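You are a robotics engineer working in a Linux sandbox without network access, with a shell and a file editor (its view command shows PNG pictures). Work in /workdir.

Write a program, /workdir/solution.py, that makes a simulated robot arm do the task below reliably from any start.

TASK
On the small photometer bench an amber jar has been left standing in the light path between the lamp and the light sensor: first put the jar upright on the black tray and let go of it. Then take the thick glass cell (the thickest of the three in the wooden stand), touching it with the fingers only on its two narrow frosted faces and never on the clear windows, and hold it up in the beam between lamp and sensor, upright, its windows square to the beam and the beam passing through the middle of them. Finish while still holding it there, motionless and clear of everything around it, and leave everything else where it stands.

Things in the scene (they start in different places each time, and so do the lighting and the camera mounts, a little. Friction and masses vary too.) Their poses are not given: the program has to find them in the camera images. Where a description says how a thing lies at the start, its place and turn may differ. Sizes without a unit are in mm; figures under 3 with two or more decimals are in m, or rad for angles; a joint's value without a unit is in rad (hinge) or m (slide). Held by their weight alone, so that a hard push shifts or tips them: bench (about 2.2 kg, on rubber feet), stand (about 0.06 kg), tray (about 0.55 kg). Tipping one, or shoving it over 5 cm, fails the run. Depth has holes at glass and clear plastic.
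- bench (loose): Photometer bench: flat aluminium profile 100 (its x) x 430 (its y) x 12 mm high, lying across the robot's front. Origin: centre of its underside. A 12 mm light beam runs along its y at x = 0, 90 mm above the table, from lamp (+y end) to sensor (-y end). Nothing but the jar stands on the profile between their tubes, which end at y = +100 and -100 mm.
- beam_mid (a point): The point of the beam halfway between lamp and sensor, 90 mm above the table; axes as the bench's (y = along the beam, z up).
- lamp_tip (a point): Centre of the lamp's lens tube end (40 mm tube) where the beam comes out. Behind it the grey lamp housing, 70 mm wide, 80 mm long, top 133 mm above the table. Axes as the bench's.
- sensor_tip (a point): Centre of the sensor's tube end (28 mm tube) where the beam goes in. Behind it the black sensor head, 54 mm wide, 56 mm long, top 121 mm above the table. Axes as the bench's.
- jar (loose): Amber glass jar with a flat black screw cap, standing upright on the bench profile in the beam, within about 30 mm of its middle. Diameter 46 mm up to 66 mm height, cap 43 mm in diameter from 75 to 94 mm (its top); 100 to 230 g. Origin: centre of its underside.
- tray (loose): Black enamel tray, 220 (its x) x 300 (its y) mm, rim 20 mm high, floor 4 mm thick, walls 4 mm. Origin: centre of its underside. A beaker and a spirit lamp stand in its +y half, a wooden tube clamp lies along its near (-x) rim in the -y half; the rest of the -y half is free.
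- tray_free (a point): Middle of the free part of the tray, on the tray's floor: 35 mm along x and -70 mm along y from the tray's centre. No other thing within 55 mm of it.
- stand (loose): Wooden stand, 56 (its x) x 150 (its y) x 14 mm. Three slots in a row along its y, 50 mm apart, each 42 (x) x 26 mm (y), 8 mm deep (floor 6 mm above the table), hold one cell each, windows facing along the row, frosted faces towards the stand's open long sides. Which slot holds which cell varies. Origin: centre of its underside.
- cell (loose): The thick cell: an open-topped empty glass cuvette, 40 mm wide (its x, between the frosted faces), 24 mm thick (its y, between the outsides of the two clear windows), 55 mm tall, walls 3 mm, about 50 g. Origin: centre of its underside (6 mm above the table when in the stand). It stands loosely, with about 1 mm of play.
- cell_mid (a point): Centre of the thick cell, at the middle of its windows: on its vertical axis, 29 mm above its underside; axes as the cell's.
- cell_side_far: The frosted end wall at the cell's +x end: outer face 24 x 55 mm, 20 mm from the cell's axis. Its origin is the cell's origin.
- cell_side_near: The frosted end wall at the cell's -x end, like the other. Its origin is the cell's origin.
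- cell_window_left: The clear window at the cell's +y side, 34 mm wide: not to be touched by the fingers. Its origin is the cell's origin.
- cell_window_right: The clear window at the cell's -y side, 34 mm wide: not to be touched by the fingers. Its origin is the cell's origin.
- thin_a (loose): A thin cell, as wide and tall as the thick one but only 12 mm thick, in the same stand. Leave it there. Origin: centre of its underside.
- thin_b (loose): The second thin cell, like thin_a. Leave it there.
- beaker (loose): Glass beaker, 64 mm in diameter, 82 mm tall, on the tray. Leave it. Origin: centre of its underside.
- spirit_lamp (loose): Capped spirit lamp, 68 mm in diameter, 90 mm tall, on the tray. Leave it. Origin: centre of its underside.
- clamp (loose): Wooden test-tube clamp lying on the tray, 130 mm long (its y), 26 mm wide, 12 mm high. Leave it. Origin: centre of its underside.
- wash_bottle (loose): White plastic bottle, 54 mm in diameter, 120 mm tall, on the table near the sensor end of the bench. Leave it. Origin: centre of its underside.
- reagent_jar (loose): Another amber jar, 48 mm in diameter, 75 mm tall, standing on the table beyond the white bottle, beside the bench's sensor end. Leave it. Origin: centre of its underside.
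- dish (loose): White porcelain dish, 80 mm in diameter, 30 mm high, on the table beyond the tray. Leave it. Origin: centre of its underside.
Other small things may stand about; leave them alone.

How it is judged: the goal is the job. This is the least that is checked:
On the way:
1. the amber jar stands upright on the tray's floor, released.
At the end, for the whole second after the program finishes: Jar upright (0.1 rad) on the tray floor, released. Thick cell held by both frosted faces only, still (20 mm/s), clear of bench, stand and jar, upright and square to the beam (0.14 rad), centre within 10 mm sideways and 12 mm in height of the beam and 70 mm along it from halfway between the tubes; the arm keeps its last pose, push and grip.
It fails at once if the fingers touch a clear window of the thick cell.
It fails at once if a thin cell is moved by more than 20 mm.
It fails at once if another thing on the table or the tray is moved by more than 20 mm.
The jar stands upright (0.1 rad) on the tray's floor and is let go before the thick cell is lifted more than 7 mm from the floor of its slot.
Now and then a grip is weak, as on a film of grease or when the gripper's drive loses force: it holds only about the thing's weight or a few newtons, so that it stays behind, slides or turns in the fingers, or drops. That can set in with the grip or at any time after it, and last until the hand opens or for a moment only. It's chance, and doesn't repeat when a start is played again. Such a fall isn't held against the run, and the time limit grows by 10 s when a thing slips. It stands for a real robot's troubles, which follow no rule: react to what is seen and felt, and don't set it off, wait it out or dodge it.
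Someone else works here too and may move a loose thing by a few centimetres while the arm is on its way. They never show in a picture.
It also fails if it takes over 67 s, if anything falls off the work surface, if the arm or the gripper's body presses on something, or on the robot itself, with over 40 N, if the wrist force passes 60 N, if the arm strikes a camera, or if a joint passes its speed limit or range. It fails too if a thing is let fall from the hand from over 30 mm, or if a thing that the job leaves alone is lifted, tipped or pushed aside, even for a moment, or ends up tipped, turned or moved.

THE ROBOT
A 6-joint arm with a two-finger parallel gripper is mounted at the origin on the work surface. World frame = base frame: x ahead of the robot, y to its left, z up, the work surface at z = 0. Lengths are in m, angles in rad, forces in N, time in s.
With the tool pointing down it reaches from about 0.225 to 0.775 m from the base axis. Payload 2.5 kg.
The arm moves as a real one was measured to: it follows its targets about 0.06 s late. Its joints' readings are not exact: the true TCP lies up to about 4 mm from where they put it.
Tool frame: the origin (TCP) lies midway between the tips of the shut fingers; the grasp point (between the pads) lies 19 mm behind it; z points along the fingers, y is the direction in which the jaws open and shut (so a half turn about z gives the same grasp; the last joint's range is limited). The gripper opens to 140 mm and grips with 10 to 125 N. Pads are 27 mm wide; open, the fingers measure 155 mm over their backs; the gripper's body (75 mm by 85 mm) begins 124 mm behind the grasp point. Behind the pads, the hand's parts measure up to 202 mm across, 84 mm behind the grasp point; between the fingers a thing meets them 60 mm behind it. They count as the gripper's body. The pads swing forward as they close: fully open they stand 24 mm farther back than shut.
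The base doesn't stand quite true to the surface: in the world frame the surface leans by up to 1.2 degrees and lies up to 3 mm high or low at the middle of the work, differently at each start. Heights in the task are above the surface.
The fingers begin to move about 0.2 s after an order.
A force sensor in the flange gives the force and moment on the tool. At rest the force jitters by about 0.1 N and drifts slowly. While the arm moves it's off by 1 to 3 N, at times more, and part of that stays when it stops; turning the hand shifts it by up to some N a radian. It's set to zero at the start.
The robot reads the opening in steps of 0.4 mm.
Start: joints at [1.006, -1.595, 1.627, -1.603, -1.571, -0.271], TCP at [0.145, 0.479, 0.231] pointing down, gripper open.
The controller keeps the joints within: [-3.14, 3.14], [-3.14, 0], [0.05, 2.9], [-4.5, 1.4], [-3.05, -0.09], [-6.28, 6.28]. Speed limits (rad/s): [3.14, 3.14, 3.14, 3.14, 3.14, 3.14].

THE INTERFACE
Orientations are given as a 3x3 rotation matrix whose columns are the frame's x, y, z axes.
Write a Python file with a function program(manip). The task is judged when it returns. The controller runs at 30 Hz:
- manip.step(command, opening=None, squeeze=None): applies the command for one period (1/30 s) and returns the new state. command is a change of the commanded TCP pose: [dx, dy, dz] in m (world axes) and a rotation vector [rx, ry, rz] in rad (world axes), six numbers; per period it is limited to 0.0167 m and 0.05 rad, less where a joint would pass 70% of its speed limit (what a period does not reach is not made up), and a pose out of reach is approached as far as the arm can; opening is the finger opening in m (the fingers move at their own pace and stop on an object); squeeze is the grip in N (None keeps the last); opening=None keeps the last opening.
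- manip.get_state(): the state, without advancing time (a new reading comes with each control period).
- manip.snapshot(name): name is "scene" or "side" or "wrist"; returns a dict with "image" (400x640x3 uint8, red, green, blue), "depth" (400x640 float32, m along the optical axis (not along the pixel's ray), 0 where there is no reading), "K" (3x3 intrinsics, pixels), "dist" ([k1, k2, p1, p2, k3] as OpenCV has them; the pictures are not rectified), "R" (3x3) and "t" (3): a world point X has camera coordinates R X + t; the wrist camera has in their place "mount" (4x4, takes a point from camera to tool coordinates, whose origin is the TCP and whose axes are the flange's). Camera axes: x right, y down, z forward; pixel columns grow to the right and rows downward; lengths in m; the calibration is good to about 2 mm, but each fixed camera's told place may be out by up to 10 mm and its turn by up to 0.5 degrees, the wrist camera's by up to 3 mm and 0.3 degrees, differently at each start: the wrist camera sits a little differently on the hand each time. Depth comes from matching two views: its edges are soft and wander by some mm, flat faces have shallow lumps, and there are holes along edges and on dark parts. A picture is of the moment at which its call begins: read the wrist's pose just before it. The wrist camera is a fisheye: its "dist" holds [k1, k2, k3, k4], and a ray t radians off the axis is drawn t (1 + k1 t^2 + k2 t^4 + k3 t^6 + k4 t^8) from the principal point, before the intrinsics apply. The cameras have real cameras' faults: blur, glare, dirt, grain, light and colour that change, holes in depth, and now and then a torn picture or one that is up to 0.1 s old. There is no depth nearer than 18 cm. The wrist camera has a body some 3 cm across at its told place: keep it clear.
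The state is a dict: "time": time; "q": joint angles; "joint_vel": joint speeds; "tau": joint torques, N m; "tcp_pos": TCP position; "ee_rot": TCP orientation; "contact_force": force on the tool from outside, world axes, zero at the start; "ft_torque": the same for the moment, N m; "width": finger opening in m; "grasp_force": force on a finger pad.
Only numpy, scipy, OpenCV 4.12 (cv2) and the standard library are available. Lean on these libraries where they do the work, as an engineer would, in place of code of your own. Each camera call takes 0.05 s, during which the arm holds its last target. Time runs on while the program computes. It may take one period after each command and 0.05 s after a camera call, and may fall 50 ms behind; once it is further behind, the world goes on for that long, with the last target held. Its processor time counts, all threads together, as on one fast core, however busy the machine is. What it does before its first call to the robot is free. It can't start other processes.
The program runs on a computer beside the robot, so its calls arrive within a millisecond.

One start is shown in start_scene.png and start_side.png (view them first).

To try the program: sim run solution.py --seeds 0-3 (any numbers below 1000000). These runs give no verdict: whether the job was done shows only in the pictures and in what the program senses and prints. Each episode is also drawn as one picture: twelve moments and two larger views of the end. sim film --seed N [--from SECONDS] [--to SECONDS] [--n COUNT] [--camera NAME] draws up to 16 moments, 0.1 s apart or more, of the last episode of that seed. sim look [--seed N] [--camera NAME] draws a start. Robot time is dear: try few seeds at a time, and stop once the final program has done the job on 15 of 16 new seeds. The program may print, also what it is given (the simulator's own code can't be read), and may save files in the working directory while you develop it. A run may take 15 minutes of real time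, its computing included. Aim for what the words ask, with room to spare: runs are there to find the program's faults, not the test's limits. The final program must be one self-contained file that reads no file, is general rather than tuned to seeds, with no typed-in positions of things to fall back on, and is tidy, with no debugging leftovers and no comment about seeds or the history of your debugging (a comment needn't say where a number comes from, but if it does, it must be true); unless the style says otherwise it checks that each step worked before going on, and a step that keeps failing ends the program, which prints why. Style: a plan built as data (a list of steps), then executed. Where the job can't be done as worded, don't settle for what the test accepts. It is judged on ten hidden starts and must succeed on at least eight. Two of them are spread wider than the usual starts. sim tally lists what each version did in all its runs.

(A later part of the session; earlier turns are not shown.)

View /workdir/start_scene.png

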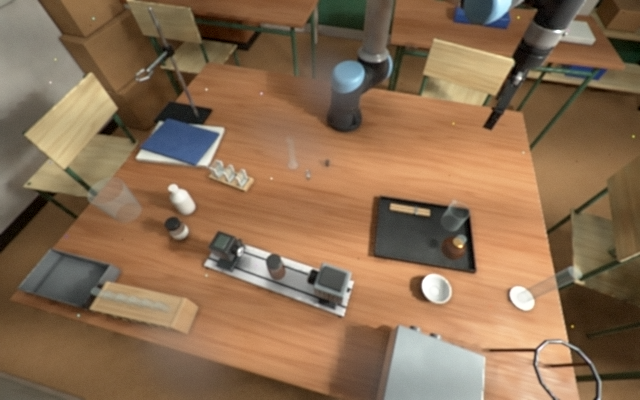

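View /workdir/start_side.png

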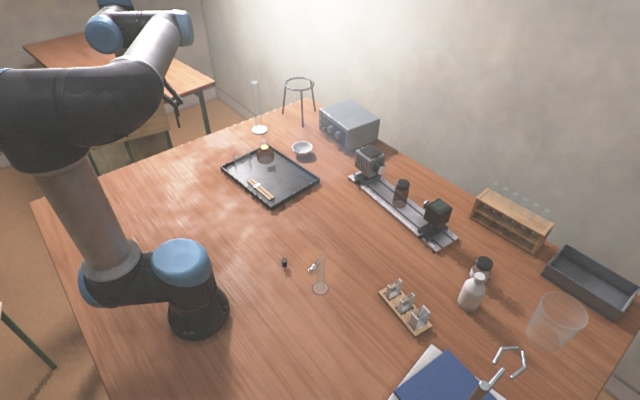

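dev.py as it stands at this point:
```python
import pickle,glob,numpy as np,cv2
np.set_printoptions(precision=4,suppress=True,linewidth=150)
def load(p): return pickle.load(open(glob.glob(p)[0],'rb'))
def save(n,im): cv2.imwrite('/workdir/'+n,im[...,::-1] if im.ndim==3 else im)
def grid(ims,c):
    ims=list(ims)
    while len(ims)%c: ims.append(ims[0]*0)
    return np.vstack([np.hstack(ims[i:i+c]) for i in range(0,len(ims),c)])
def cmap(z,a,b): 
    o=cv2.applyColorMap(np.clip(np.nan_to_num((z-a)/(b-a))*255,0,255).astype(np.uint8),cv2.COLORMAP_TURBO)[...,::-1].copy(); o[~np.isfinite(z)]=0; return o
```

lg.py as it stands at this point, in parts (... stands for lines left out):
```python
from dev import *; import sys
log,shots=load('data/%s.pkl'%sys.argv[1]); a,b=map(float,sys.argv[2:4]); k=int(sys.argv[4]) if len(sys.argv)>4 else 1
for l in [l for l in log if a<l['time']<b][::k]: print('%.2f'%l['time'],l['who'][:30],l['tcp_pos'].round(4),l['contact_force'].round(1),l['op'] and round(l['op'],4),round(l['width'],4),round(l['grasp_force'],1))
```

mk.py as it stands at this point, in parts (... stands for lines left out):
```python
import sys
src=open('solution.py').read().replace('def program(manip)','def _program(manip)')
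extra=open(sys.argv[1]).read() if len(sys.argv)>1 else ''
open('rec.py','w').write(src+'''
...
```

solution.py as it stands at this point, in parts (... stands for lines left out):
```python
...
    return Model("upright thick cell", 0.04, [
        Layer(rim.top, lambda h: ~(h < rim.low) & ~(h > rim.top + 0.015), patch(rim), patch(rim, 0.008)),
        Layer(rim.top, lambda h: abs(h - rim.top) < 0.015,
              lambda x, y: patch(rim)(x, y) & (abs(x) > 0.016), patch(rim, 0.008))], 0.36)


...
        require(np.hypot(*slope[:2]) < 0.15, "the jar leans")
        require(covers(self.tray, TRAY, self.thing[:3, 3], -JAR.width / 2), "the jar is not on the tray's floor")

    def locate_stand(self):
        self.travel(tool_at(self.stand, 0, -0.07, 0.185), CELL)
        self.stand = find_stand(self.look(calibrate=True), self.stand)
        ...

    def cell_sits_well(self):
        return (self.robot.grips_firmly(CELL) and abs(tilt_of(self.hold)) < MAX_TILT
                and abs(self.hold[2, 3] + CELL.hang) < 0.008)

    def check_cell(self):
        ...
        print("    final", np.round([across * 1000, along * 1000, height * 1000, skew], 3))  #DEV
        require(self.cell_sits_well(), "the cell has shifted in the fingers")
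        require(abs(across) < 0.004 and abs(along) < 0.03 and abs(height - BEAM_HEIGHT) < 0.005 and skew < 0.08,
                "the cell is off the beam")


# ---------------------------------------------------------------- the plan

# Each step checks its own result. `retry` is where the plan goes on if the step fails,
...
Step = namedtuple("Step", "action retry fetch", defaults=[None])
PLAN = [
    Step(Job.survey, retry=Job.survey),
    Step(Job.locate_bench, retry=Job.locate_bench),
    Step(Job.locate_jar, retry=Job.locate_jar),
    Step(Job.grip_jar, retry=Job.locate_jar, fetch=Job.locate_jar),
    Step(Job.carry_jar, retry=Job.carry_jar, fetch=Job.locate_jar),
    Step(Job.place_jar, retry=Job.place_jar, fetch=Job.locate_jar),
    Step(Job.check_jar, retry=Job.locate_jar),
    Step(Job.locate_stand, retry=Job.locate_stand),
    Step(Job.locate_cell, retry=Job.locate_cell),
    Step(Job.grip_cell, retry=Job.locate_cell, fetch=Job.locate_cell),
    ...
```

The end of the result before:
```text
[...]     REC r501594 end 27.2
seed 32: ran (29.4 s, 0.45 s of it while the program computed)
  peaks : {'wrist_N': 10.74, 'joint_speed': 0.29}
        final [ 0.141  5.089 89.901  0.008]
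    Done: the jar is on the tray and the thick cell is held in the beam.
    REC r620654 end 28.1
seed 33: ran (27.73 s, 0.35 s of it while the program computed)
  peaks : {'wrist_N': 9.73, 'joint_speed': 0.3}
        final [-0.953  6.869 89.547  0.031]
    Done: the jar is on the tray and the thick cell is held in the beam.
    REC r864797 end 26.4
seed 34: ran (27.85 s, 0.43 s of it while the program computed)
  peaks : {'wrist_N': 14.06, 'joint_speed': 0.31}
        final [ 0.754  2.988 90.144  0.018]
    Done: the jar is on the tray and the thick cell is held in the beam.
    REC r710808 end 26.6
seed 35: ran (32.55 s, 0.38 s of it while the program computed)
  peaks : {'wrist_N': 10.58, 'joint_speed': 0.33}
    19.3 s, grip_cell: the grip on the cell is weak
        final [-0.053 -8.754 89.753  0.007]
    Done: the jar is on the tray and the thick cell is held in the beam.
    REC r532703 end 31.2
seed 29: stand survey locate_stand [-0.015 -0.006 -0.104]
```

```bash
cd /workdir; cat > v11.py <<'E'
from dev import *; import solution as S,sys,io,contextlib,re
ims=[]
for n in re.findall(r'REC (\w+)',open(sys.argv[1]).read()):
    log,shots=load('data/%s.pkl'%n)
    for k in (0,1):
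      with contextlib.redirect_stdout(io.StringIO()):
        v0=S.View(shots[k][1]); b=S.search_table([v0],S.BENCH_MODEL)
        E=np.vstack([S.outline(S.LAMP),S.outline(S.SENSOR),S.outline(S.PROFILE)])
        try: b=S.fit_outline(v0,E,np.r_[b[:2,3],S.yaw_of(b)])
        except S.StepFailed: pass
      v=S.View(shots[-2+k][1]); c=v.project(S.transform(b,(0,0,.09))).round().astype(int); z=5
      im=v.image.copy(); hole=v.depth==0
      im=cv2.resize(im[c[1]-28:c[1]+28,c[0]-45:c[0]+45],None,fx=z,fy=z,interpolation=cv2.INTER_CUBIC)
      h=cv2.resize(hole[c[1]-28:c[1]+28,c[0]-45:c[0]+45].astype(np.uint8),None,fx=z,fy=z,interpolation=0)
      cv2.drawContours(im,cv2.findContours(cv2.morphologyEx(h,cv2.MORPH_OPEN,np.ones((11,11))),0,1)[0],-1,(255,255,0),1)
      f=lambda P:((v.project(S.transform(b,P))-c+(45.5,28.5))*z).astype(np.int32)
      cv2.polylines(im,[f([(0,-.1,.09),(0,.1,.09)])],0,(255,0,0),1)
      cv2.polylines(im,[cv2.convexHull(f([(x,y,zz) for x in(-.02,.02) for y in(-.012,.012) for zz in(.061,.116)]))],1,(0,255,0),1)
      ims.append(im)
save('a.png',grid(ims,4))
E
python3 v11.py out_b.txt
```

View /workdir/a.png

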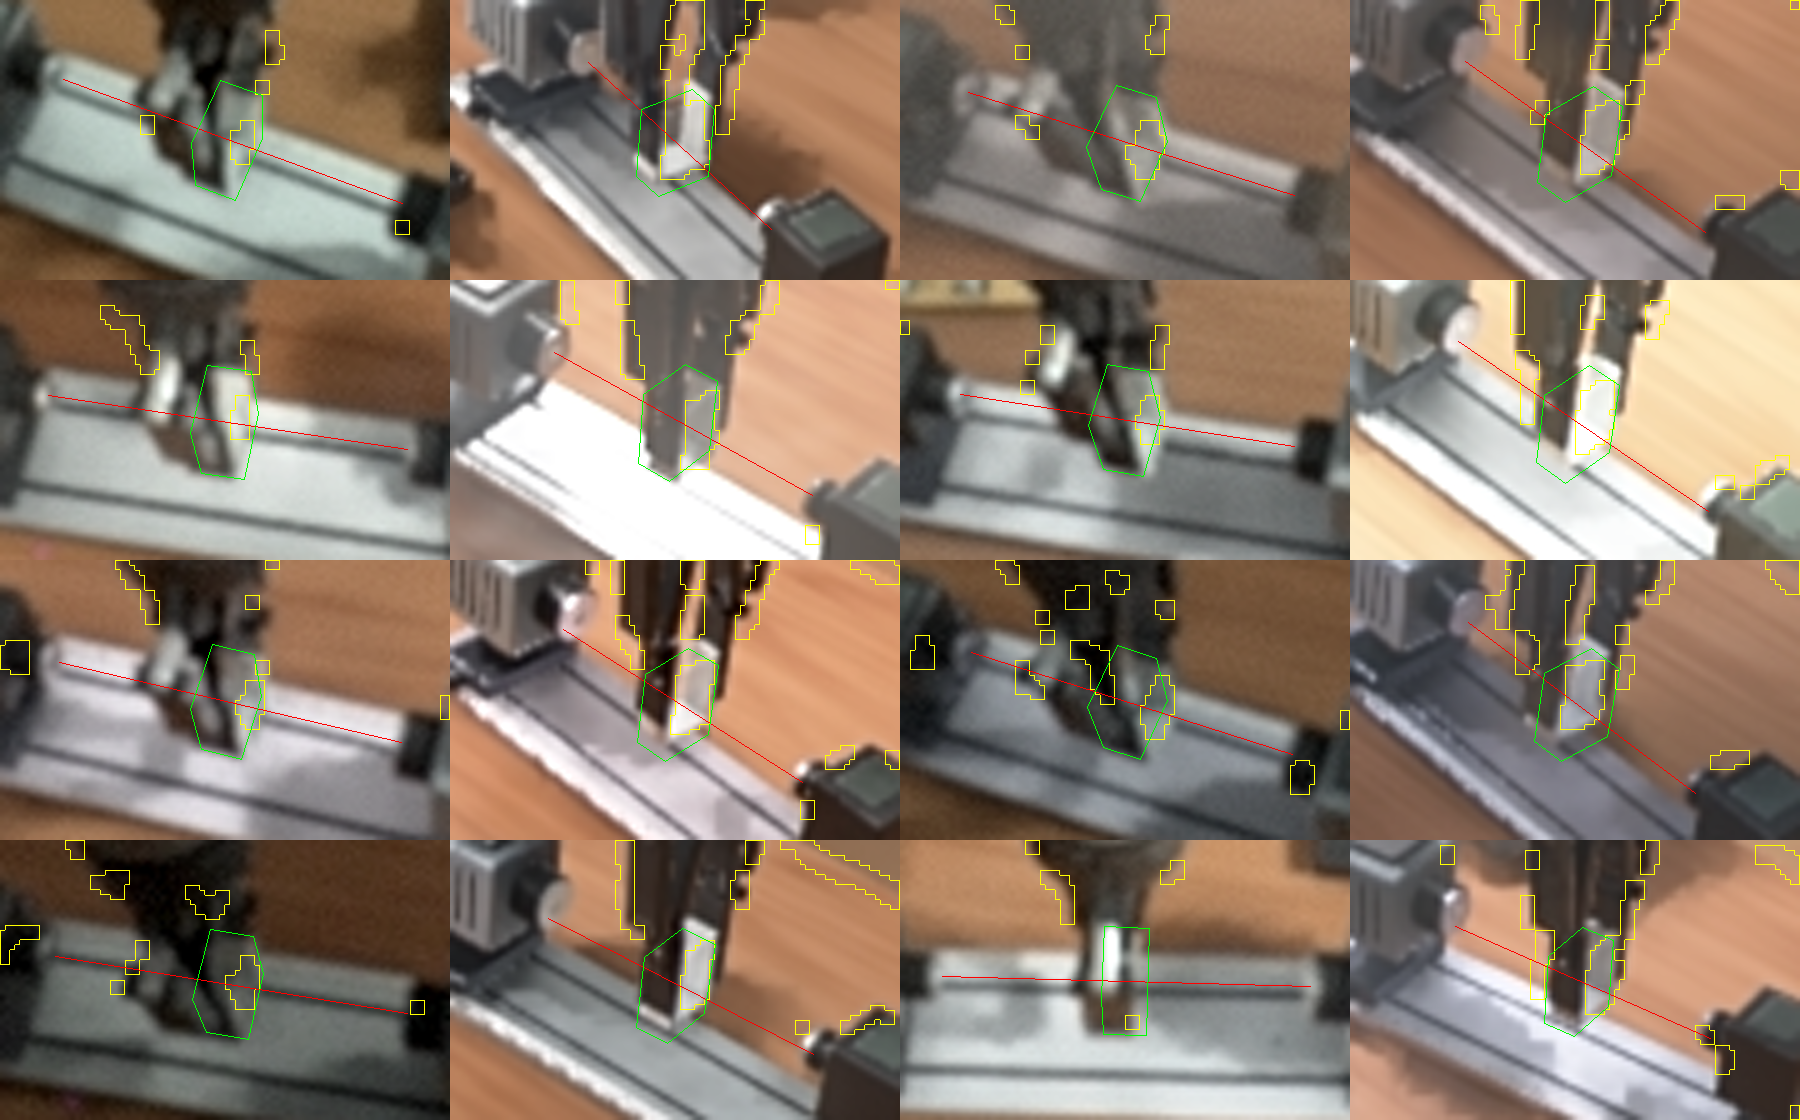

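```bash
cd /workdir; python3 - <<'E'
s=open('solution.py').read()
def rep(a,b):
    global s
    assert s.count(a)==1,(s.count(a),a); s=s.replace(a,b)
rep("patch(rim, 0.008))], 0.36)","patch(rim, 0.008))], 0.3)")
rep("CELL.hang) < 0.008)","CELL.hang) < 0.005)")
rep('''    def locate_stand(self):''','''    def survey_stand(self):
        self.stand = search_table(self.robot.look_around(), STAND_MODEL)

    def locate_stand(self):''')
rep("Step(Job.locate_bench, retry=Job.locate_bench)","Step(Job.locate_bench, retry=Job.survey)")
rep("    Step(Job.locate_stand, retry=Job.locate_stand),","    Step(Job.survey_stand, retry=Job.survey_stand),\n    Step(Job.locate_stand, retry=Job.survey_stand),")
rep('''                "the cell is off the beam")
''','''                "the cell is off the beam")
        print(f"The cell's centre is {1000 * across:+.1f} mm beside and {1000 * (height - BEAM_HEIGHT):+.1f} mm above "
              f"the beam, and the cell is {skew:.2f} rad off square.")
''')
open('dev_solution.py','w').write(s)
open('solution.py','w').write(''.join(l for l in s.splitlines(True) if '#DEV' not in l))
E
sed -i "s/open('solution.py')/open('dev_solution.py')/" mk.py; awk 'length>120' solution.py; cat solution.py | head -420
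```

```bash
cd /workdir; sed -n '420,$p' solution.py
```

```text
"""Clear the amber jar out of a photometer's beam, then hold the thick cell in the beam.

The fixed cameras give a rough layout. Each thing is then measured with the wrist camera just before
the hand goes to it, and again while it is held. The job is the list PLAN at the end of the file.
Lengths are in m, angles in rad, forces in N; heights are above the table.
"""
import itertools
from collections import Counter, namedtuple

import cv2
import numpy as np
from scipy import ndimage
from scipy.optimize import minimize
from scipy.spatial.transform import Rotation

cv2.setNumThreads(1)

PERIOD = 1 / 30
TRAVEL_HEIGHT = 0.20
MAX_FAILURES = 4
MAX_TILT = 0.07                                 # of a thing in the fingers, before it counts as turned
PAD_FRONT, PAD_THICKNESS = 0.0125, 0.0073       # the pads' outline as the wrist camera sees it
BEAM_HEIGHT = 0.090
TRAY_FLOOR, TRAY_FREE = 0.004, (0.035, -0.070)
SLOT_FLOOR, SLOTS = 0.006, (-0.05, 0.0, 0.05)
CAP_RADIUS = 0.0215
CELL_MID, THIN_CELL = 0.029, 0.012

# A raised rectangle centred on a thing's y axis, with the heights of the foot and the top of its edge.
Face = namedtuple("Face", "y width length low top")
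PROFILE = Face(0.0, 0.100, 0.430, 0.0, 0.012)
LAMP = Face(0.161, 0.070, 0.080, 0.110, 0.128)
SENSOR = Face(-0.150, 0.054, 0.056, 0.100, 0.119)
TRAY = Face(0.0, 0.220, 0.300, 0.0, 0.020)
STAND = Face(0.0, 0.056, 0.150, 0.0, 0.014)

# A thing to carry.
#   hang      height of the TCP above its underside when it is gripped
#   cruise    TCP height for carrying over bare table: if the thing slides out, it lands as it leaves the pads
#   slide     how far it can slide down before the finger opening shows it
#   shut      opening ordered for the grip; the cell's keeps the pads off its windows even if it slips out
#   opaque_*  the part that gives depth readings in the hand: its span in x, half length in y, and height
Load = namedtuple("Load", "name width length height hang cruise slide opening shut squeeze "
                          "opaque_x opaque_y opaque_z")
JAR = Load("jar", width=0.046, length=0.046, height=0.094, hang=0.044, cruise=0.094, slide=0.024,
           opening=0.080, shut=0.037, squeeze=25.0, opaque_x=(-0.010, 0.004), opaque_y=0.021, opaque_z=0.019)
CELL = Load("cell", width=0.040, length=0.024, height=0.055, hang=0.018, cruise=0.060, slide=0.037,
            opening=0.062, shut=0.036, squeeze=22.0, opaque_x=(-0.0195, -0.013), opaque_y=0.012, opaque_z=0.055)


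class StepFailed(Exception):
    """A step did not have the effect it should."""


class OutOfHand(StepFailed):
    """The thing to be carried is no longer held."""


class Slipping(StepFailed):
    """The grip gives way while the thing is still in the hand."""


def require(condition, why):
    if not condition:
        raise StepFailed(why)


# ---------------------------------------------------------------- geometry

def turn(axis, angle):
    return Rotation.from_euler(axis, angle).as_matrix()


def transform(frame, points):
    return np.asarray(points) @ frame[:3, :3].T + frame[:3, 3]


def pose(x=0.0, y=0.0, z=0.0, rot=np.eye(3)):
    frame = np.eye(4)
    frame[:3, :3], frame[:3, 3] = rot, (x, y, z)
    return frame


def yaw_of(frame):
    return np.arctan2(frame[1, 0], frame[0, 0])


def distance(a, b):
    return np.linalg.norm(a[:2, 3] - b[:2, 3])


def local(frame, points):
    return transform(np.linalg.inv(frame), points)


def tilt_of(frame):
    return np.arcsin(frame[2, 1])


def patch(face, margin=0.0):
    return lambda x, y: (abs(x) < face.width / 2 + margin) & (abs(y - face.y) < face.length / 2 + margin)


def band(face, inner, outer):
    return lambda x, y: patch(face, outer)(x, y) & ~patch(face, inner)(x, y)


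def covers(frame, face, points, margin=0.0):
    inside = local(frame, points)
    return patch(face, margin)(inside[..., 0], inside[..., 1])


DOWN = np.array([[0.0, 1, 0], [1, 0, 0], [0, 0, -1]])


def tool_at(frame, x, y, z):
    """Tool pointing down at a point of a thing's frame: jaws along its x, camera to its +y."""
    return frame @ pose(x, y, z, DOWN)


# ---------------------------------------------------------------- cameras

class View:
    """One colour and depth picture, with each pixel's height above the table."""

    rays = {}

    def __init__(self, shot, tool=None, mount_error=np.zeros(3), tray=None):
        self.image, self.depth, self.K, self.dist = shot["image"], shot["depth"], shot["K"], shot["dist"]
        self.tool = tool
        if tool is None:
            self.camera = np.linalg.inv(pose(*shot["t"], shot["R"]))
        else:
            self.camera = tool @ pose(*-mount_error) @ shot["mount"]
        self.eye = self.camera[:3, 3]
        self.colour = cv2.GaussianBlur(np.log(self.image.astype(np.float32) + 12), (0, 0), 0.7)
        rays = self._rays() @ self.camera[:3, :3].T.astype(np.float32)
        depth = np.where(self.depth > 0, self.depth, np.float32(np.nan))
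        self.points = rays * depth[..., None] + self.eye.astype(np.float32)
        self.plane = self._fit_table(tray)
        a, b, c = self.plane.astype(np.float32)
        self.height = self.points[..., 2] - a * self.points[..., 0] - b * self.points[..., 1] - c

    def _rays(self):
        key = self.K.tobytes()
        if key not in self.rays:
            v, u = np.indices(self.depth.shape, np.float32)
            lens = cv2 if self.tool is None else cv2.fisheye
            flat = lens.undistortPoints(np.dstack([u, v]).reshape(-1, 1, 2), self.K, self.dist)
            self.rays[key] = np.dstack([flat.reshape(*u.shape, 2), np.ones_like(u)])
        return self.rays[key]

    def _fit_table(self, tray):
        p = self.points[::4, ::4].reshape(-1, 3).astype(float)
        p = p[(p[:, 0] > 0.1) & (np.hypot(p[:, 0], p[:, 1]) < 0.85) & (abs(p[:, 2]) < 0.045)]
        if self.tool is not None:
            p = p[np.linalg.norm(p[:, :2] - self.eye[:2], axis=1) < 0.35]
        if tray is not None:
            p = p[~covers(tray, TRAY, p, 0.02)]
        require(len(p) > 300, "the table is not in the picture")
        design, keep = np.c_[p[:, :2], np.ones(len(p))], np.ones(len(p), bool)
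        for share in (70, 60, 50, 50, 50, 50):
            plane = np.linalg.lstsq(design[keep], p[keep, 2], rcond=None)[0]
            misfit = abs(design @ plane - p[:, 2])
            keep = misfit < max(np.percentile(misfit, share), 0.002)
        return plane

    def frame(self, x, y, yaw):
        """The frame of a thing that stands on the table at this place."""
        a, b, c = self.plane
        return pose(x, y, a * x + b * y + c, Rotation.from_rotvec([b, -a, 0]).as_matrix() @ turn("z", yaw))

    def above(self, x, y, height):
        a, b, c = self.plane
        return np.stack(np.broadcast_arrays(x - a * height, y - b * height, a * x + b * y + c + height), -1)

    def project(self, points):
        x, y, z = np.moveaxis((points - self.eye) @ self.camera[:3, :3], -1, 0)
        if self.tool is None:
            k1, k2, p1, p2, k3 = self.dist
            x, y = x / z, y / z
            r2 = np.minimum(x * x + y * y, 1.5)
            gain = 1 + r2 * (k1 + r2 * (k2 + r2 * k3))
            x, y = (x * gain + 2 * p1 * x * y + p2 * (r2 + 2 * x * x),
                    y * gain + 2 * p2 * x * y + p1 * (r2 + 2 * y * y))
        else:
            k1, k2, k3, k4 = self.dist
            r = np.hypot(x, y) + 1e-9
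            t = np.arctan2(r, z)
            t2 = t * t
            gain = t * (1 + t2 * (k1 + t2 * (k2 + t2 * (k3 + t2 * k4)))) / r
            x, y = x * gain, y * gain
        return np.stack([self.K[0, 0] * x + self.K[0, 2], self.K[1, 1] * y + self.K[1, 2]], -1).astype(np.float32)

    def sample(self, picture, points, smooth=False, outside=0.0):
        """A picture's values where a 2-D array of world points is seen."""
        return cv2.remap(picture, self.project(points), None,
                         cv2.INTER_LINEAR if smooth else cv2.INTER_NEAREST, borderValue=outside)

    def seen_height(self, x, y, height):
        """Height of what the camera sees on its ray through each point; NaN where it has no depth."""
        return self.sample(self.height, self.above(x, y, height), outside=np.nan)

    def contrast(self, points, across):
        """Strength (0 to 1) of the colour edge at each point, between point + across and point - across."""
        sides = self.sample(self.colour, np.array([points + across, points - across]), smooth=True)
        step = np.linalg.norm(sides[0] - sides[1], axis=-1)
        return step / (step + 0.4)


def polish(cost, start, step=1.0):
    start = np.asarray(start, float)
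    simplex = start + step * np.vstack([np.zeros(len(start)), np.eye(len(start))])
    best = minimize(cost, start, method="Nelder-Mead",
                    options=dict(initial_simplex=simplex, xatol=0.05, fatol=1e-3))
    return best.x, best.fun


def measure_mount_error(view, width):
    """How far from their true place in the tool frame the wrist camera sees the finger pads."""
    tip = np.sqrt(0.1 ** 2 - (width / 2 - 0.005) ** 2) - 0.1     # the pads swing on 100 mm links
    points, across = [], []
    for side in (-1, 1):
        for s in np.linspace(0.1, 0.9, 8):
            points += [(PAD_FRONT, side * (width / 2 + PAD_THICKNESS), tip - 0.025 * s),
                       (PAD_FRONT, side * (width / 2 + PAD_THICKNESS * s), tip),
                       (PAD_FRONT * (1 - 2 * s), side * width / 2, tip)]
            across += [(0, 1, 0), (1, 0, 0), (0, 1, 0)]
    points, across = np.array(points), 0.0008 * np.array(across) @ view.tool[:3, :3].T

    def cost(mm):
        return -view.contrast(transform(view.tool, points + np.r_[mm, 0] / 1000), across).mean()

    mm, _ = polish(cost, min(itertools.product(range(-8, 9, 2), repeat=2), key=cost))
    return np.r_[mm, 0] / 1000


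# ---------------------------------------------------------------- finding things

# A layer says: on rays through this height, `test` holds over `inside` but not in the rest of `around`.
Layer = namedtuple("Layer", "height test inside around")
Model = namedtuple("Model", "name radius layers least_score")


def top_layer(face):
    return Layer(face.top, lambda h: abs(h - face.top) < 0.012, patch(face), patch(face, 0.015))


def base_layer(face):
    return Layer(face.top, lambda h: ~(h < face.top / 2), patch(face), patch(face, 0.015))


def ramp(top):
    return lambda h: np.clip(np.nan_to_num(h / top, nan=0.4), 0, 1)


BENCH_MODEL = Model("bench", 0.24, [top_layer(LAMP), top_layer(SENSOR), base_layer(PROFILE)], 0.25)
BENCH_CLOSE_MODEL = Model("bench", 0.15, [
    Layer(PROFILE.top, ramp(PROFILE.top), lambda x, y: (abs(x) < 0.05) & (abs(y) < 0.1),
          lambda x, y: (abs(x) < 0.07) & (abs(y) < 0.1)),
    Layer(BEAM_HEIGHT, lambda h: ~(h < 0.06), lambda x, y: (abs(x) < 0.02) & (abs(y - 0.12) < 0.02),
          lambda x, y: (abs(x) < 0.02) & (abs(y - 0.105) < 0.035))], 0.4)
TRAY_MODEL = Model("tray", 0.22, [
    Layer(0.015, ramp(0.014), band(TRAY, -0.008, 0.004), band(TRAY, -0.02, 0.02))], 0.15)
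STAND_MODEL = Model("stand", 0.11, [
    base_layer(STAND),
    Layer(0.035, lambda h: ~(h < 0.02) & ~(h > 0.065),
          lambda x, y: (abs(x) < CELL.width / 2) & np.any([abs(y - slot) < 0.01 for slot in SLOTS], 0),
          patch(STAND, 0.02))], 0.35)


def cap_model(support):
    top = support + JAR.height
    return Model("upright jar", 0.03, [Layer(top, lambda h: abs(h - top) < 0.009,
                                           lambda x, y: np.hypot(x, y) < CAP_RADIUS,
                                           lambda x, y: np.hypot(x, y) < 0.03)], 0.5)


def cell_rim(support):
    return Face(0.0, CELL.width, CELL.length, support + 0.025, support + CELL.height)


def cell_model(support):
    rim = cell_rim(support)
    return Model("upright thick cell", 0.04, [
        Layer(rim.top, lambda h: ~(h < rim.low) & ~(h > rim.top + 0.015), patch(rim), patch(rim, 0.008)),
        Layer(rim.top, lambda h: abs(h - rim.top) < 0.015,
              lambda x, y: patch(rim)(x, y) & (abs(x) > 0.016), patch(rim, 0.008))], 0.3)


def search(views, model, xs, ys, yaws, allowed=None):
    """Template matching of a model on a top-down grid; returns (x, y, yaw)."""
    grid = np.meshgrid(xs, ys, indexing="ij")
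    barred = ~allowed(*grid) if allowed else np.zeros(grid[0].shape, bool)
    step = xs[1] - xs[0]
    half = int(model.radius / step)
    u, v = np.mgrid[-half:half + 1, -half:half + 1] * step
    evidence = [np.mean([layer.test(view.seen_height(*grid, layer.height)) for view in views], 0).astype(np.float32)
                for layer in model.layers]
    best_score, best = -np.inf, None
    for yaw in yaws:
        x, y = np.cos(yaw) * u + np.sin(yaw) * v, np.cos(yaw) * v - np.sin(yaw) * u
        score = -1.0 * barred
        for seen, layer in zip(evidence, model.layers):
            inside = layer.inside(x, y)
            around = layer.around(x, y) & ~inside
            kernel = (inside / inside.sum() - around / around.sum()).astype(np.float32)
            score += cv2.filter2D(seen, -1, kernel, borderType=cv2.BORDER_CONSTANT) / len(evidence)
        i = np.unravel_index(score.argmax(), score.shape)
        if score[i] > best_score:
            best_score, best = score[i], np.array([grid[0][i], grid[1][i], yaw])
    require(best_score > model.least_score, f"no {model.name} is to be seen")
    return best


def search_table(views, model):
    place = search(views, model, np.arange(0.05, 0.95, 0.005), np.arange(-0.7, 0.8, 0.005),
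                   np.radians(np.arange(-85, 90, 5)))
    return views[0].frame(*place)


def search_near(view, model, frame, reach=0.07, turns=range(-21, 22, 3), step=0.003, avoid=()):
    """The same within reach of a frame, at some turns (degrees) from it, away from the frames to avoid."""
    def allowed(x, y):
        away = [np.hypot(x - other[0, 3], y - other[1, 3]) > 0.016 for other in avoid]
        return np.all([np.hypot(x - frame[0, 3], y - frame[1, 3]) < reach, *away], 0)

    span = np.arange(-model.radius - reach, model.radius + reach, step)
    return search([view], model, frame[0, 3] + span, frame[1, 3] + span, yaw_of(frame) + np.radians(turns), allowed)


def outline(face):
    """Points along a face's edge: rows of x, y, outward normal, foot and top of the step."""
    rows = []
    for sign in (-1, 1):
        rows += [(sign * face.width / 2, face.y + t, sign, 0, face.low, face.top)
                 for t in np.linspace(-0.48, 0.48, int(face.length / 0.003)) * face.length]
        rows += [(t, face.y + sign * face.length / 2, 0, sign, face.low, face.top)
                 for t in np.linspace(-0.48, 0.48, int(face.width / 0.003)) * face.width]
    return np.array(rows)


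def circle(radius, low, top):
    angles = np.linspace(0, 2 * np.pi, 48, endpoint=False)
    return np.array([(radius * np.cos(a), radius * np.sin(a), np.cos(a), np.sin(a), low, top) for a in angles])


def fit_outline(view, edge, place, glass=False):
    """Settles an outline on the steps in depth and colour; returns the thing's frame."""
    height, low, top = np.nan_to_num(view.height, nan=edge[0, 5] if glass else 0.0), edge[:, 4], edge[:, 5]
    offsets = np.array([-3, -2, -1, 1, 2, 3])[:, None, None] / 1000
    unit = np.array([0.001, 0.001, 0.001 / abs(edge[:, :2]).max()])

    def lay(x, y, yaw):
        rot = np.array([[np.cos(yaw), np.sin(yaw)], [-np.sin(yaw), np.cos(yaw)]])
        return edge[:, :2] @ rot + (x, y), edge[:, 2:4] @ rot

    spots, normals = lay(*place)
    faces_camera = ((view.eye[:2] - spots) * normals).sum(1) > 0
    level = np.where(faces_camera, (low + top) / 2, top)

    def cost(change):
        spots, normals = lay(*place + unit * change)
        points, across = view.above(*spots.T, level), np.c_[normals, 0 * level]
        raised = np.clip((view.sample(height, points + offsets * across, smooth=True) - low) / (top - low), 0, 1)
        return raised[3:].mean() - raised[:3].mean() - view.contrast(points, 0.001 * across).mean()

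    change, value = polish(cost, min(itertools.product((-3, 0, 3), (-3, 0, 3), (-6, -3, 0, 3, 6)), key=cost), 2.0)
    require(-value > 0.4, "an outline is unclear")
    return view.frame(*place + unit * change)


def find_bench(view, near):
    rails = outline(PROFILE)
    edge = np.vstack([rails[abs(rails[:, 1]) < 0.1], outline(LAMP)])
    return fit_outline(view, edge, search_near(view, BENCH_CLOSE_MODEL, near))


def find_tray(view, near):
    return view.frame(*search_near(view, TRAY_MODEL, near))


def find_stand(view, near):
    return fit_outline(view, outline(STAND), search_near(view, STAND_MODEL, near))


def find_jar(view, near, support, reach):
    """The frame on the table under an upright jar, turned like `near`."""
    top = support + JAR.height
    place = search_near(view, cap_model(support), near, reach, turns=[0], step=0.002)
    cap = fit_outline(view, circle(CAP_RADIUS, top - 0.02, top), place)
    return view.frame(*cap[:2, 3], yaw_of(near))


def find_loose_cell(view, near, support, reach, avoid):
    """The frame on the table under the thick cell where it stands upright outside its slot."""
    place = search_near(view, cell_model(support), pose(*near[:3, 3]), reach, range(-90, 90, 6), 0.002, avoid)
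    return fit_outline(view, outline(cell_rim(support)), place, glass=True)


def cell_stands_upright(view, frame, support):
    """Whether the frosted walls reach their full height, with the cell's open mouth between them."""
    x, y, z = np.moveaxis(local(frame @ pose(z=support), view.points), -1, 0)
    walls = (abs(abs(x) - 0.0185) < 0.004) & (abs(y) < 0.014) & (abs(z - CELL.height) < 0.005)
    lid = (abs(x) < 0.01) & (abs(y) < 0.01) & (z > 0.02) & (z < CELL.height + 0.01)
    return walls.sum() >= 15 and lid.sum() < 40


def silhouette(view, frame, width, length, height):
    corners = list(itertools.product((-width / 2, width / 2), (-length / 2, length / 2), (0, height)))
    hull = cv2.convexHull(view.project(transform(frame, corners)))
    mask = np.zeros(view.depth.shape, np.uint8)
    return cv2.fillConvexPoly(mask, np.round(16 * hull).astype(np.int32), 1, shift=4).astype(bool)


def slot_cover(view, stand):
    """For each slot, how much glass there is where a thick cell would be and a thin one would not."""
    glass = ~(view.height < STAND.top + 0.006)
    cover = []
    for y in SLOTS:
```

```text
    for y in SLOTS:
        slot = stand @ pose(0, y, SLOT_FLOOR)
        thick = silhouette(view, slot, CELL.width - 0.01, CELL.length - 0.002, CELL.height)
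        thin = silhouette(view, slot, CELL.width, THIN_CELL + 0.004, CELL.height)
        cover.append(glass[thick & ~thin].mean())
    return np.array(cover)


def has_moved(before, after, frame):
    """Whether, around a frame, either wrist view shows a surface where the other sees empty space."""
    count = 0
    for a, b in ((before, after), (after, before)):
        points, height = np.nan_to_num(a.points[:300, 200:420]), a.height[:300, 200:420]
        close = (np.linalg.norm(points[..., :2] - frame[:2, 3], axis=-1) < 0.1) & (height < 0.07)
        gone = close & (b.sample(b.height, points, outside=np.nan) < height - 0.007)
        count += ndimage.binary_opening(gone, np.ones((4, 4))).sum()
    return count > 120


def measure_hold(view, load, expected):
    """A thing's frame relative to the tool, from its side profile between the fingers.

    Between parallel pads it can slide and swing in one plane only. Two cues fix that: the depth of its top
    and its camera-side face, and the edge of the hole that its glass leaves in the depth picture.
    """
    hand = view.tool @ pose(rot=DOWN)
    points = local(hand, view.points[150:320, 240:380].reshape(-1, 3))
    x, y, z = points.T
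    points = points[(x > load.opaque_x[0]) & (x < load.opaque_x[1]) & (abs(y) < 0.04) & (abs(z - 0.015) < 0.045)]
    y, z = points[::1 + len(points) // 250, 1:].T
    ahead = np.arange(-0.01, 0.06, 0.0005)
    strip = np.stack(np.broadcast_arrays(np.linspace(-0.006, 0.006, 9)[:, None], ahead, -load.hang), -1)
    solid = (view.sample(view.depth, transform(hand, strip)) > 0).mean(0)
    edge = ahead[np.argmin(np.cumsum(solid - 0.4))]
    eye = local(hand, view.eye)

    def fit(top_y, top_z, tilt):
        cos, sin = np.cos(tilt), np.sin(tilt)
        dy, dz = y - top_y[..., None], z - top_z[..., None]
        along, down = dy * cos + dz * sin, dy * sin - dz * cos
        to_top = np.maximum(abs(along) - load.opaque_y, 0) ** 2 + down ** 2
        to_face = (along - load.opaque_y) ** 2 + (down - np.clip(down, 0, load.opaque_z)) ** 2
        on_surface = np.exp(-np.minimum(to_top, to_face) / (2 * 0.0015 ** 2)).sum(-1) / max(len(y), 100)
        foot_y = top_y + load.length / 2 * cos + load.height * sin
        foot_z = top_z + load.length / 2 * sin - load.height * cos
        foot_seen = eye[1] + (foot_y - eye[1]) * (eye[2] + load.hang) / (eye[2] - foot_z)
        return on_surface + 0.15 * np.exp(-(foot_seen - edge) ** 2 / (2 * 0.002 ** 2))

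    prior = np.r_[transform(expected, (0, 0, load.height))[1:], tilt_of(expected)]
    unit = np.array([0.001, 0.001, 0.025])

    def cost(change):
        change = [np.asarray(c, float) for c in change]
        return 0.002 * sum(abs(c) for c in change) - fit(*(p + u * c for p, u, c in zip(prior, unit, change)))

    shifts = np.mgrid[-12:13:2, -load.height * 1000 + load.hang * 1000:7:2].reshape(2, -1)
    tilts = np.arange(-20, 21, 2)
    costs = np.array([cost((*shifts, tilt)) for tilt in tilts])
    i, j = np.unravel_index(costs.argmin(), costs.shape)
    change, value = polish(cost, (*shifts[:, j], tilts[i]))
    top_y, top_z, tilt = prior + unit * change
    require(-value > 0.1, f"the {load.name} is not to be seen between the fingers")
    return pose(0, top_y, top_z, turn("x", tilt)) @ pose(z=-load.height)


# ---------------------------------------------------------------- routes

class Terrain:
    """Top-down map of how high things stand. Space counts as free only where a camera sees through it."""

    STEP, LOW = 0.01, 0.02          # things lower than LOW are in the map only if they are put there
    X, Y = np.meshgrid(np.arange(-0.1, 0.95, STEP), np.arange(-0.7, 0.8, STEP), indexing="ij")

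    def __init__(self, views):
        heights = [cv2.dilate(cv2.medianBlur(np.nan_to_num(view.height, nan=1.0), 5), np.ones((5, 5)))
                   for view in views]
        self.top = np.zeros(self.X.shape)
        solid = np.ones(self.X.shape, bool)
        for z in np.arange(self.LOW + 0.01, 0.17, 0.015):
            for view, height in zip(views, heights):
                solid &= view.sample(height, view.above(self.X, self.Y, z), outside=1.0) > z - 0.01
            self.top[solid] = z + 0.015

    def limit(self, frame, face, least, most, margin=0.0):
        """Brings the map over a face within heights that are known."""
        inside = covers(frame, face, np.dstack([self.X, self.Y, 0 * self.X]), margin)
        self.top[inside] = np.clip(self.top[inside], least, most)

    def highest_within(self, radius):
        size = 2 * round(radius / self.STEP) + 1
        return cv2.dilate(self.top, cv2.getStructuringElement(cv2.MORPH_ELLIPSE, (size, size)))

    def is_clear(self, frame, radius):
        return self.top[np.hypot(self.X - frame[0, 3], self.Y - frame[1, 3]) < radius].max() <= self.LOW

    def route(self, start, goal, load, hang):
        """A short, low way with one bend, round things rather than over them.

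        Returns rows of x, y and TCP height, and the way's cost.
        """
        under_load = self.highest_within(0.05)
        needed = np.maximum.reduce([under_load + hang + 0.015,
                                    np.minimum(under_load, self.LOW) + load.hang + load.slide + 0.005,
                                    self.highest_within(0.10) - 0.06]).clip(load.cruise)
        reach = np.hypot(self.X, self.Y)
        toll = 0.025 + needed - load.cruise + 0.3 * self.highest_within(0.075) + ((reach < 0.26) | (reach > 0.77))
        start, goal = start[:2, 3], goal[:2, 3]
        bends = np.c_[self.X[::2, ::2].ravel(), self.Y[::2, ::2].ravel()]
        share = np.linspace(0, 1, 40)[:, None, None]
        legs = np.array([start + share * (bends - start), bends + share * (goal - bends)])
        cells = tuple(np.moveaxis(np.round((legs - (self.X[0, 0], self.Y[0, 0])) / self.STEP).astype(int), -1, 0))
        lengths = np.linalg.norm(legs[:, -1] - legs[:, 0], axis=-1)
        costs = (toll[cells].mean(1) * lengths).sum(0)
        best = costs.argmin()
        way, heights = legs[:, :, best].reshape(-1, 2), needed[cells][:, :, best].ravel()
        run = np.r_[0, np.cumsum(np.linalg.norm(np.diff(way, axis=0), axis=1))]
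        ramps = (heights - 0.5 * np.maximum(abs(run - run[:, None]) - 0.01, 0)).max(1)
        stations = np.linspace(0, run[-1], 2 + int(run[-1] / 0.02))
        return np.transpose([np.interp(stations, run, column) for column in (*way.T, ramps)]), costs[best]


# ---------------------------------------------------------------- the robot

class Robot:
    def __init__(self, manip):
        self.manip = manip
        self.state = manip.get_state()
        self.target = self.tool
        self.load = None
        self.mount_errors = []

    @property
    def tool(self):
        return pose(*self.state["tcp_pos"], self.state["ee_rot"])

    def step(self, target=None, opening=None, squeeze=None):
        """One control period. Raises OutOfHand as soon as the fingers close past the thing they held."""
        target = self.target if target is None else target
        spin = Rotation.from_matrix(target[:3, :3] @ self.target[:3, :3].T).as_rotvec()
        self.state = self.manip.step(np.r_[target[:3, 3] - self.target[:3, 3], spin], opening, squeeze)
        self.target = target
        if self.load and self.state["width"] < self.load.shut + 0.001:
            name, self.load = self.load.name, None
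            raise OutOfHand(f"the {name} has slipped out of the fingers")

    def wait(self, seconds):
        for _ in range(round(seconds / PERIOD)):
            self.step()

    def path(self, goals, speed):
        """Poses, one a period, along straight lines with the start, the bends and the end smoothed."""
        base = Rotation.from_matrix(self.target[:3, :3])
        knots = np.array([np.r_[g[:3, 3], (Rotation.from_matrix(g[:3, :3]) * base.inv()).as_rotvec()]
                          for g in (self.target, *goals)])
        legs = np.diff(knots, axis=0)
        seconds = np.maximum(np.linalg.norm(legs[:, :3], axis=1) / speed, np.linalg.norm(legs[:, 3:], axis=1) / 1.1)
        times = np.r_[0, np.cumsum(seconds + 1e-6)]
        ticks = np.arange(-4, times[-1] / PERIOD + 6) * PERIOD
        rows = np.transpose([np.interp(ticks, times, column) for column in knots.T])
        window = np.hanning(13)[1:-1]
        rows = ndimage.convolve1d(rows, window / window.sum(), axis=0, mode="nearest")
        return [pose(*row[:3], (Rotation.from_rotvec(row[3:]) * base).as_matrix()) for row in rows]

    def follow(self, targets, most_force, opening=None, watch_grip=False):
        """Goes through the poses, but stops where something pushes back; tells whether it got to the end."""
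        first = self.state
        for target in targets:
            self.step(target, opening)
            if np.linalg.norm(self.state["contact_force"] - first["contact_force"]) > most_force:
                self.step(self.tool)
                return False
            if watch_grip and (self.state["grasp_force"] < 0.6 * first["grasp_force"]
                               or self.state["width"] < first["width"] - 0.001):
                raise Slipping(f"the grip on the {self.load.name} gives way")
        return True

    def move(self, *goals, speed=0.35, opening=None, watch_grip=False):
        if not self.follow(self.path(goals, speed), 14.0, opening, watch_grip):
            self.follow(self.path([pose(z=0.01) @ self.target], 0.1), np.inf)
            raise StepFailed("the hand has run into something")

    def press_down(self, goal):
        return not self.follow(self.path([goal], 0.015), 4.0)

    def grip(self, load):
        for opening in np.linspace(load.width + 0.008, load.shut, 10):
            self.step(opening=opening, squeeze=load.squeeze)
        self.wait(0.4)
        require(abs(self.state["width"] - load.width) < 0.005, f"the fingers have not closed on the {load.name}")
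        require(self.grips_firmly(load), f"the grip on the {load.name} is weak")
        self.load = load

    def grips_firmly(self, load):
        return self.state["grasp_force"] > 0.6 * load.squeeze

    def release(self, load):
        self.load = None
        if self.state["width"] < load.opening - 0.005:
            self.step(opening=load.opening)
            self.wait(0.5)
        require(self.state["width"] > load.opening - 0.005, "the hand has not opened")

    def look(self, tray, calibrate=False):
        """A wrist view, once the arm has come to rest."""
        self.wait(0.2)
        shot = self.manip.snapshot("wrist")
        if calibrate:
            self.mount_errors.append(measure_mount_error(View(shot, self.tool), self.state["width"]))
        return View(shot, self.tool, np.median(self.mount_errors, axis=0), tray)

    def look_around(self):
        return [View(self.manip.snapshot(name)) for name in ("scene", "side")]


# ---------------------------------------------------------------- the steps

class Job:
    """What is known of the scene, and the actions of the plan. Things' frames lie on the table under them."""

    def __init__(self, manip):
        self.robot = Robot(manip)
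        self.bench = self.tray = self.stand = self.terrain = None
        self.slot = None            # the thick cell's place along the stand
        self.thing = None           # where the thing to be carried was last known to be
        self.support = 0.0          # height of what it stands on
        self.hold = None            # its frame relative to the hand
        self.view = None            # the latest wrist view

    def look(self, calibrate=False):
        self.view = self.robot.look(self.tray, calibrate)
        return self.view

    def map_terrain(self):
        terrain = self.terrain = Terrain([self.view, *self.robot.look_around()])
        terrain.limit(self.tray, TRAY, TRAY.top, np.inf)
        terrain.limit(self.bench, PROFILE, PROFILE.top, LAMP.top + 0.007)
        terrain.limit(self.bench, PROFILE._replace(length=0.18), PROFILE.top, PROFILE.top)
        terrain.limit(self.stand, STAND, STAND.top, SLOT_FLOOR + CELL.height)

    def under_hand(self):
        hand = self.robot.tool @ pose(rot=DOWN)
        height = local(self.view.frame(*hand[:2, 3], 0.0), hand[:3, 3])[2]
        return self.view.frame(*hand[:2, 3] + height * self.view.plane[:2], yaw_of(hand))

    def level_ground(self, spot):
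        """Height of the surface at a spot if a thing can safely be stood there, otherwise None."""
        if distance(spot, self.thing) < 0.001:
            return self.support
        heights = {self.support_under(spot @ pose(x, y)) for x, y in itertools.product((-0.03, 0.03), repeat=2)}
        clear = self.terrain.is_clear(spot, 0.06) and not covers(self.stand, STAND, spot[:3, 3], 0.04)
        if TRAY_FLOOR in heights:
            clear &= distance(spot, self.tray @ pose(*TRAY_FREE)) < 0.03
        return heights.pop() if clear and len(heights) == 1 else None

    def support_under(self, frame):
        for base, face, height in ((self.bench, PROFILE, PROFILE.top), (self.stand, STAND, STAND.top),
                                   (self.tray, TRAY, TRAY_FLOOR)):
            if covers(base, face, frame[:3, 3]):
                return height
        return 0.0

    def travel(self, goal, load):
        """Takes the empty hand up, across and down to a pose, opened for a thing."""
        robot = self.robot
        robot.release(load)
        lifted = [g.copy() for g in (robot.target, goal)]
        for g in lifted:
            g[2, 3] = max(g[2, 3], TRAVEL_HEIGHT)
        robot.move(*lifted, goal, opening=load.opening)

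    def take(self, load):
        """Lowers the open hand round the thing below it, makes sure that it is there, grips and tries it."""
        robot = self.robot
        robot.move(tool_at(self.thing, 0, 0, self.support + load.height + 0.019),
                   tool_at(self.thing, 0, 0, self.support + load.hang), speed=0.12)
        self.hold = measure_hold(self.look(), load, pose(z=-load.hang))
        require(np.linalg.norm(transform(self.hold, (0, 0, load.hang))) < 0.01,
                f"the {load.name} is not between the pads")
        robot.grip(load)
        robot.move(tool_at(self.thing, 0, 0, self.support + load.hang + 0.012), speed=0.05)
        self.check_hold(load)
        if self.hold[2, 3] < -load.hang - 0.006:
            robot.press_down(tool_at(self.thing, 0, 0, self.support + load.hang))
            raise StepFailed(f"the {load.name} has not come up with the hand")

    def check_hold(self, load):
        self.hold = measure_hold(self.look(), load, self.hold)

    def way(self, load, start, goal):
        """Frames on the table along a route between two frames, each with the TCP's height above it."""
        rows, _ = self.terrain.route(start, goal, load, -self.hold[2, 3])
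        spin = Rotation.from_matrix(goal[:3, :3] @ start[:3, :3].T).as_rotvec()
        return [(pose(x, y, start[2, 3] + share * (goal[2, 3] - start[2, 3]),
                      Rotation.from_rotvec(share * spin).as_matrix() @ start[:3, :3]), height)
                for (x, y, height), share in zip(rows, np.linspace(0, 1, len(rows)))]

    def carry(self, load, way):
        """Carries the thing along a way. If the grip gives way, puts it down at the first safe spot."""
        def go(stations, watch_grip):
            poses = [tool_at(spot, 0, 0, height) for spot, height in stations]
            self.robot.move(poses[0], speed=0.1, watch_grip=watch_grip)
            self.robot.move(*poses, speed=0.15, watch_grip=watch_grip)

        try:
            go(way, True)
        except Slipping as why:
            print(f"{why}: looking for a spot to put it down")
            self.check_hold(load)
            way = self.way(load, self.under_hand(), way[-1][0])
            for count, (spot, _) in enumerate(way[:-2]):
                ground = self.level_ground(spot)
                if ground is not None:
                    if count:
                        go(way[:count + 1], False)
                    self.set_down(load, spot @ pose(z=ground))
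                    raise OutOfHand(f"the {load.name} was put down to be gripped afresh") from why
            go(way, False)

    def set_down(self, load, spot):
        """Lowers the hand onto a spot until the thing is felt to stand, righting it if it leans, and lets go."""
        def tool(gap):
            if abs(tilt_of(self.hold)) < MAX_TILT:
                return tool_at(spot, 0, 0, gap - self.hold[2, 3])
            return spot @ pose(z=gap) @ np.linalg.inv(self.hold) @ pose(rot=DOWN)

        robot = self.robot
        for gap, speed in ((0.015, 0.1), (0.004, 0.05)):
            if tool(gap)[2, 3] < robot.target[2, 3] + 0.002 or distance(tool(gap), robot.target) > 0.002:
                robot.move(tool(gap), speed=speed)
                self.check_hold(load)
        felt = robot.press_down(tool(-0.010))
        if not felt:        # a weak grip lets the thing slide back up the pads without any force to feel
            self.check_hold(load)
            underside = local(spot, (robot.tool @ pose(rot=DOWN) @ self.hold)[:3, 3])[2]
            require(underside > -0.006, f"there is nothing under the {load.name}")
        robot.release(load)

    def survey(self):
        views = self.robot.look_around()
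        self.bench, self.tray, self.stand = (search_table(views, m) for m in (BENCH_MODEL, TRAY_MODEL, STAND_MODEL))

    def locate_bench(self):
        self.travel(tool_at(self.bench, 0, -0.04, TRAVEL_HEIGHT), JAR)
        self.bench = self.thing = find_bench(self.look(calibrate=True), self.bench)

    def locate_jar(self):
        lookout = tool_at(self.thing, 0, -0.04, TRAVEL_HEIGHT)
        if distance(lookout, self.robot.target) > 0.03 or self.robot.target[2, 3] < TRAVEL_HEIGHT - 0.02:
            self.travel(lookout, JAR)
        self.thing = find_jar(self.look(calibrate=True), self.thing, self.support_under(self.thing), 0.12)
        self.support = self.support_under(self.thing)
        self.map_terrain()
        self.terrain.limit(self.thing, Face(0, JAR.width, JAR.length, 0, 0), 0, Terrain.LOW, margin=0.02)

    def grip_jar(self):
        self.robot.move(tool_at(self.thing, 0, -0.025, 0.135))
        self.thing = find_jar(self.look(calibrate=True), self.thing, self.support, 0.06)
        self.take(JAR)

    def carry_jar(self):
        self.carry(JAR, self.way(JAR, self.under_hand(), self.tray @ pose(*TRAY_FREE)))

    def place_jar(self):
        self.check_hold(JAR)
        self.tray = find_tray(self.view, self.tray)
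        self.set_down(JAR, self.tray @ pose(*TRAY_FREE, TRAY_FLOOR))

    def check_jar(self):
        self.thing = self.tray @ pose(*TRAY_FREE)
        self.travel(tool_at(self.thing, 0, -0.03, TRAVEL_HEIGHT), JAR)
        view = self.look()
        self.tray = find_tray(view, self.tray)
        self.thing = find_jar(view, self.thing, TRAY_FLOOR, 0.06)
        cap = (np.linalg.norm(view.points[..., :2] - self.thing[:2, 3], axis=-1) < 0.017) & (view.height > 0.08)
        slope = np.linalg.lstsq(np.c_[view.points[cap][:, :2], np.ones(cap.sum())], view.height[cap], rcond=None)[0]
        require(np.hypot(*slope[:2]) < 0.15, "the jar leans")
        require(covers(self.tray, TRAY, self.thing[:3, 3], -JAR.width / 2), "the jar is not on the tray's floor")

    def survey_stand(self):
        self.stand = search_table(self.robot.look_around(), STAND_MODEL)

    def locate_stand(self):
        self.travel(tool_at(self.stand, 0, -0.07, 0.185), CELL)
        self.stand = find_stand(self.look(calibrate=True), self.stand)
        cover = slot_cover(self.view, self.stand)
        require(np.diff(np.sort(cover))[-1] > 0.3, "no cell looks thicker than the others")
        self.slot = SLOTS[cover.argmax()]
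        self.thing = self.stand @ pose(y=self.slot)

    def locate_cell(self):
        """Finds the thick cell in its slot or, after a slip, where it has come to stand."""
        lookout = tool_at(self.thing, 0, -0.07, 0.185)
        if distance(lookout, self.robot.target) > 0.07 or self.robot.target[2, 3] < 0.17:
            self.travel(lookout, CELL)
        view = self.look(calibrate=True)
        self.map_terrain()
        in_slot = False
        if distance(self.thing, self.stand) < 0.1:
            self.stand = find_stand(view, self.stand)
            in_slot = slot_cover(view, self.stand)[SLOTS.index(self.slot)] > 0.6
        if in_slot:
            self.thing, self.support = self.stand @ pose(y=self.slot), SLOT_FLOOR
        else:
            thin_cells = [self.stand @ pose(y=y) for y in SLOTS if y != self.slot]
            self.thing = find_loose_cell(view, self.thing, self.support_under(self.thing), 0.1, thin_cells)
            self.support = self.support_under(self.thing)
            self.robot.move(tool_at(self.thing, 0.017, -0.079, 0.16))
            self.thing = find_loose_cell(self.look(), self.thing, self.support, 0.02, thin_cells)
            require(cell_stands_upright(self.view, self.thing, self.support), "the thick cell has fallen over")
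            self.terrain.limit(self.thing, cell_rim(0), 0, Terrain.LOW, margin=0.025)

    def grip_cell(self):
        self.robot.move(tool_at(self.thing, 0, 0, 0.16), tool_at(self.thing, 0, 0, self.support + CELL.height + 0.019))
        before = self.view
        require(not has_moved(before, self.look(), self.thing), "something has been moved")
        self.take(CELL)

    def carry_cell(self):
        """Leaves the stand by an open side where there is room, so as not to pass over the thin cells."""
        start = self.under_hand()
        sides = [start @ pose(x) for x in (-0.08, 0.08)]
        sides = [side for side in sides if self.terrain.is_clear(side, 0.04)]
        if self.support == SLOT_FLOOR and distance(start, self.thing) < 0.002 and sides:
            side = min(sides, key=lambda side: self.terrain.route(side, self.bench, CELL, CELL.hang)[1])
            way = self.way(CELL, side, self.bench)
            way.insert(0, (start, max(way[0][1], STAND.top + CELL.cruise)))
        else:
            way = self.way(CELL, start, self.bench)
        self.carry(CELL, way)

    def present_cell(self):
        """Holds the cell in the beam. If the grip has given way, stands it on the bench to grip it afresh."""
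        robot = self.robot
        self.check_hold(CELL)
        self.bench = find_bench(self.view, self.bench)
        goal = self.bench @ pose(z=BEAM_HEIGHT - CELL_MID)
        if self.cell_sits_well():
            robot.move(tool_at(goal, 0, 0, -self.hold[2, 3]), speed=0.1)
            self.check_hold(CELL)
        if not self.cell_sits_well():
            self.set_down(CELL, self.bench @ pose(z=PROFILE.top))
            raise OutOfHand("the cell had shifted in the fingers and was put down")

    def cell_sits_well(self):
        return (self.robot.grips_firmly(CELL) and abs(tilt_of(self.hold)) < MAX_TILT
                and abs(self.hold[2, 3] + CELL.hang) < 0.005)

    def check_cell(self):
        self.check_hold(CELL)
        cell = np.linalg.inv(find_bench(self.view, self.bench)) @ self.robot.tool @ pose(rot=DOWN) @ self.hold
        across, along, height = transform(cell, (0, 0, CELL_MID))
        skew = Rotation.from_matrix(cell[:3, :3]).magnitude()
        require(self.cell_sits_well(), "the cell has shifted in the fingers")
        require(abs(across) < 0.004 and abs(along) < 0.03 and abs(height - BEAM_HEIGHT) < 0.005 and skew < 0.08,
                "the cell is off the beam")
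        print(f"The cell's centre is {1000 * across:+.1f} mm beside and {1000 * (height - BEAM_HEIGHT):+.1f} mm above "
              f"the beam, and the cell is {skew:.2f} rad off square.")


# ---------------------------------------------------------------- the plan

# Each step checks its own result. `retry` is where the plan goes on if the step fails,
# `fetch` where it goes on if the thing being carried is no longer in the hand.
Step = namedtuple("Step", "action retry fetch", defaults=[None])
PLAN = [
    Step(Job.survey, retry=Job.survey),
    Step(Job.locate_bench, retry=Job.survey),
    Step(Job.locate_jar, retry=Job.locate_jar),
    Step(Job.grip_jar, retry=Job.locate_jar, fetch=Job.locate_jar),
    Step(Job.carry_jar, retry=Job.carry_jar, fetch=Job.locate_jar),
    Step(Job.place_jar, retry=Job.place_jar, fetch=Job.locate_jar),
    Step(Job.check_jar, retry=Job.locate_jar),
    Step(Job.survey_stand, retry=Job.survey_stand),
    Step(Job.locate_stand, retry=Job.survey_stand),
    Step(Job.locate_cell, retry=Job.locate_cell),
    Step(Job.grip_cell, retry=Job.locate_cell, fetch=Job.locate_cell),
    Step(Job.carry_cell, retry=Job.carry_cell, fetch=Job.locate_cell),
    Step(Job.present_cell, retry=Job.present_cell, fetch=Job.locate_cell),
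    Step(Job.check_cell, retry=Job.present_cell, fetch=Job.locate_cell),
]


def program(manip):
    job = Job(manip)
    actions = [step.action for step in PLAN]
    failures = Counter()
    index = 0
    while index < len(PLAN):
        step = PLAN[index]
        name = step.action.__name__
        try:
            step.action(job)
            index += 1
        except StepFailed as why:
            failures[name] += 1
            print(f"{job.robot.state['time']:.1f} s, {name}: {why}")
            if failures[name] >= MAX_FAILURES:
                print(f"Giving up: {name} keeps failing.")
                return
            if isinstance(why, OutOfHand):
                job.thing = job.under_hand()
            index = actions.index(step.fetch if isinstance(why, OutOfHand) else step.retry)
    print("Done: the jar is on the tray and the thick cell is held in the beam.")
```

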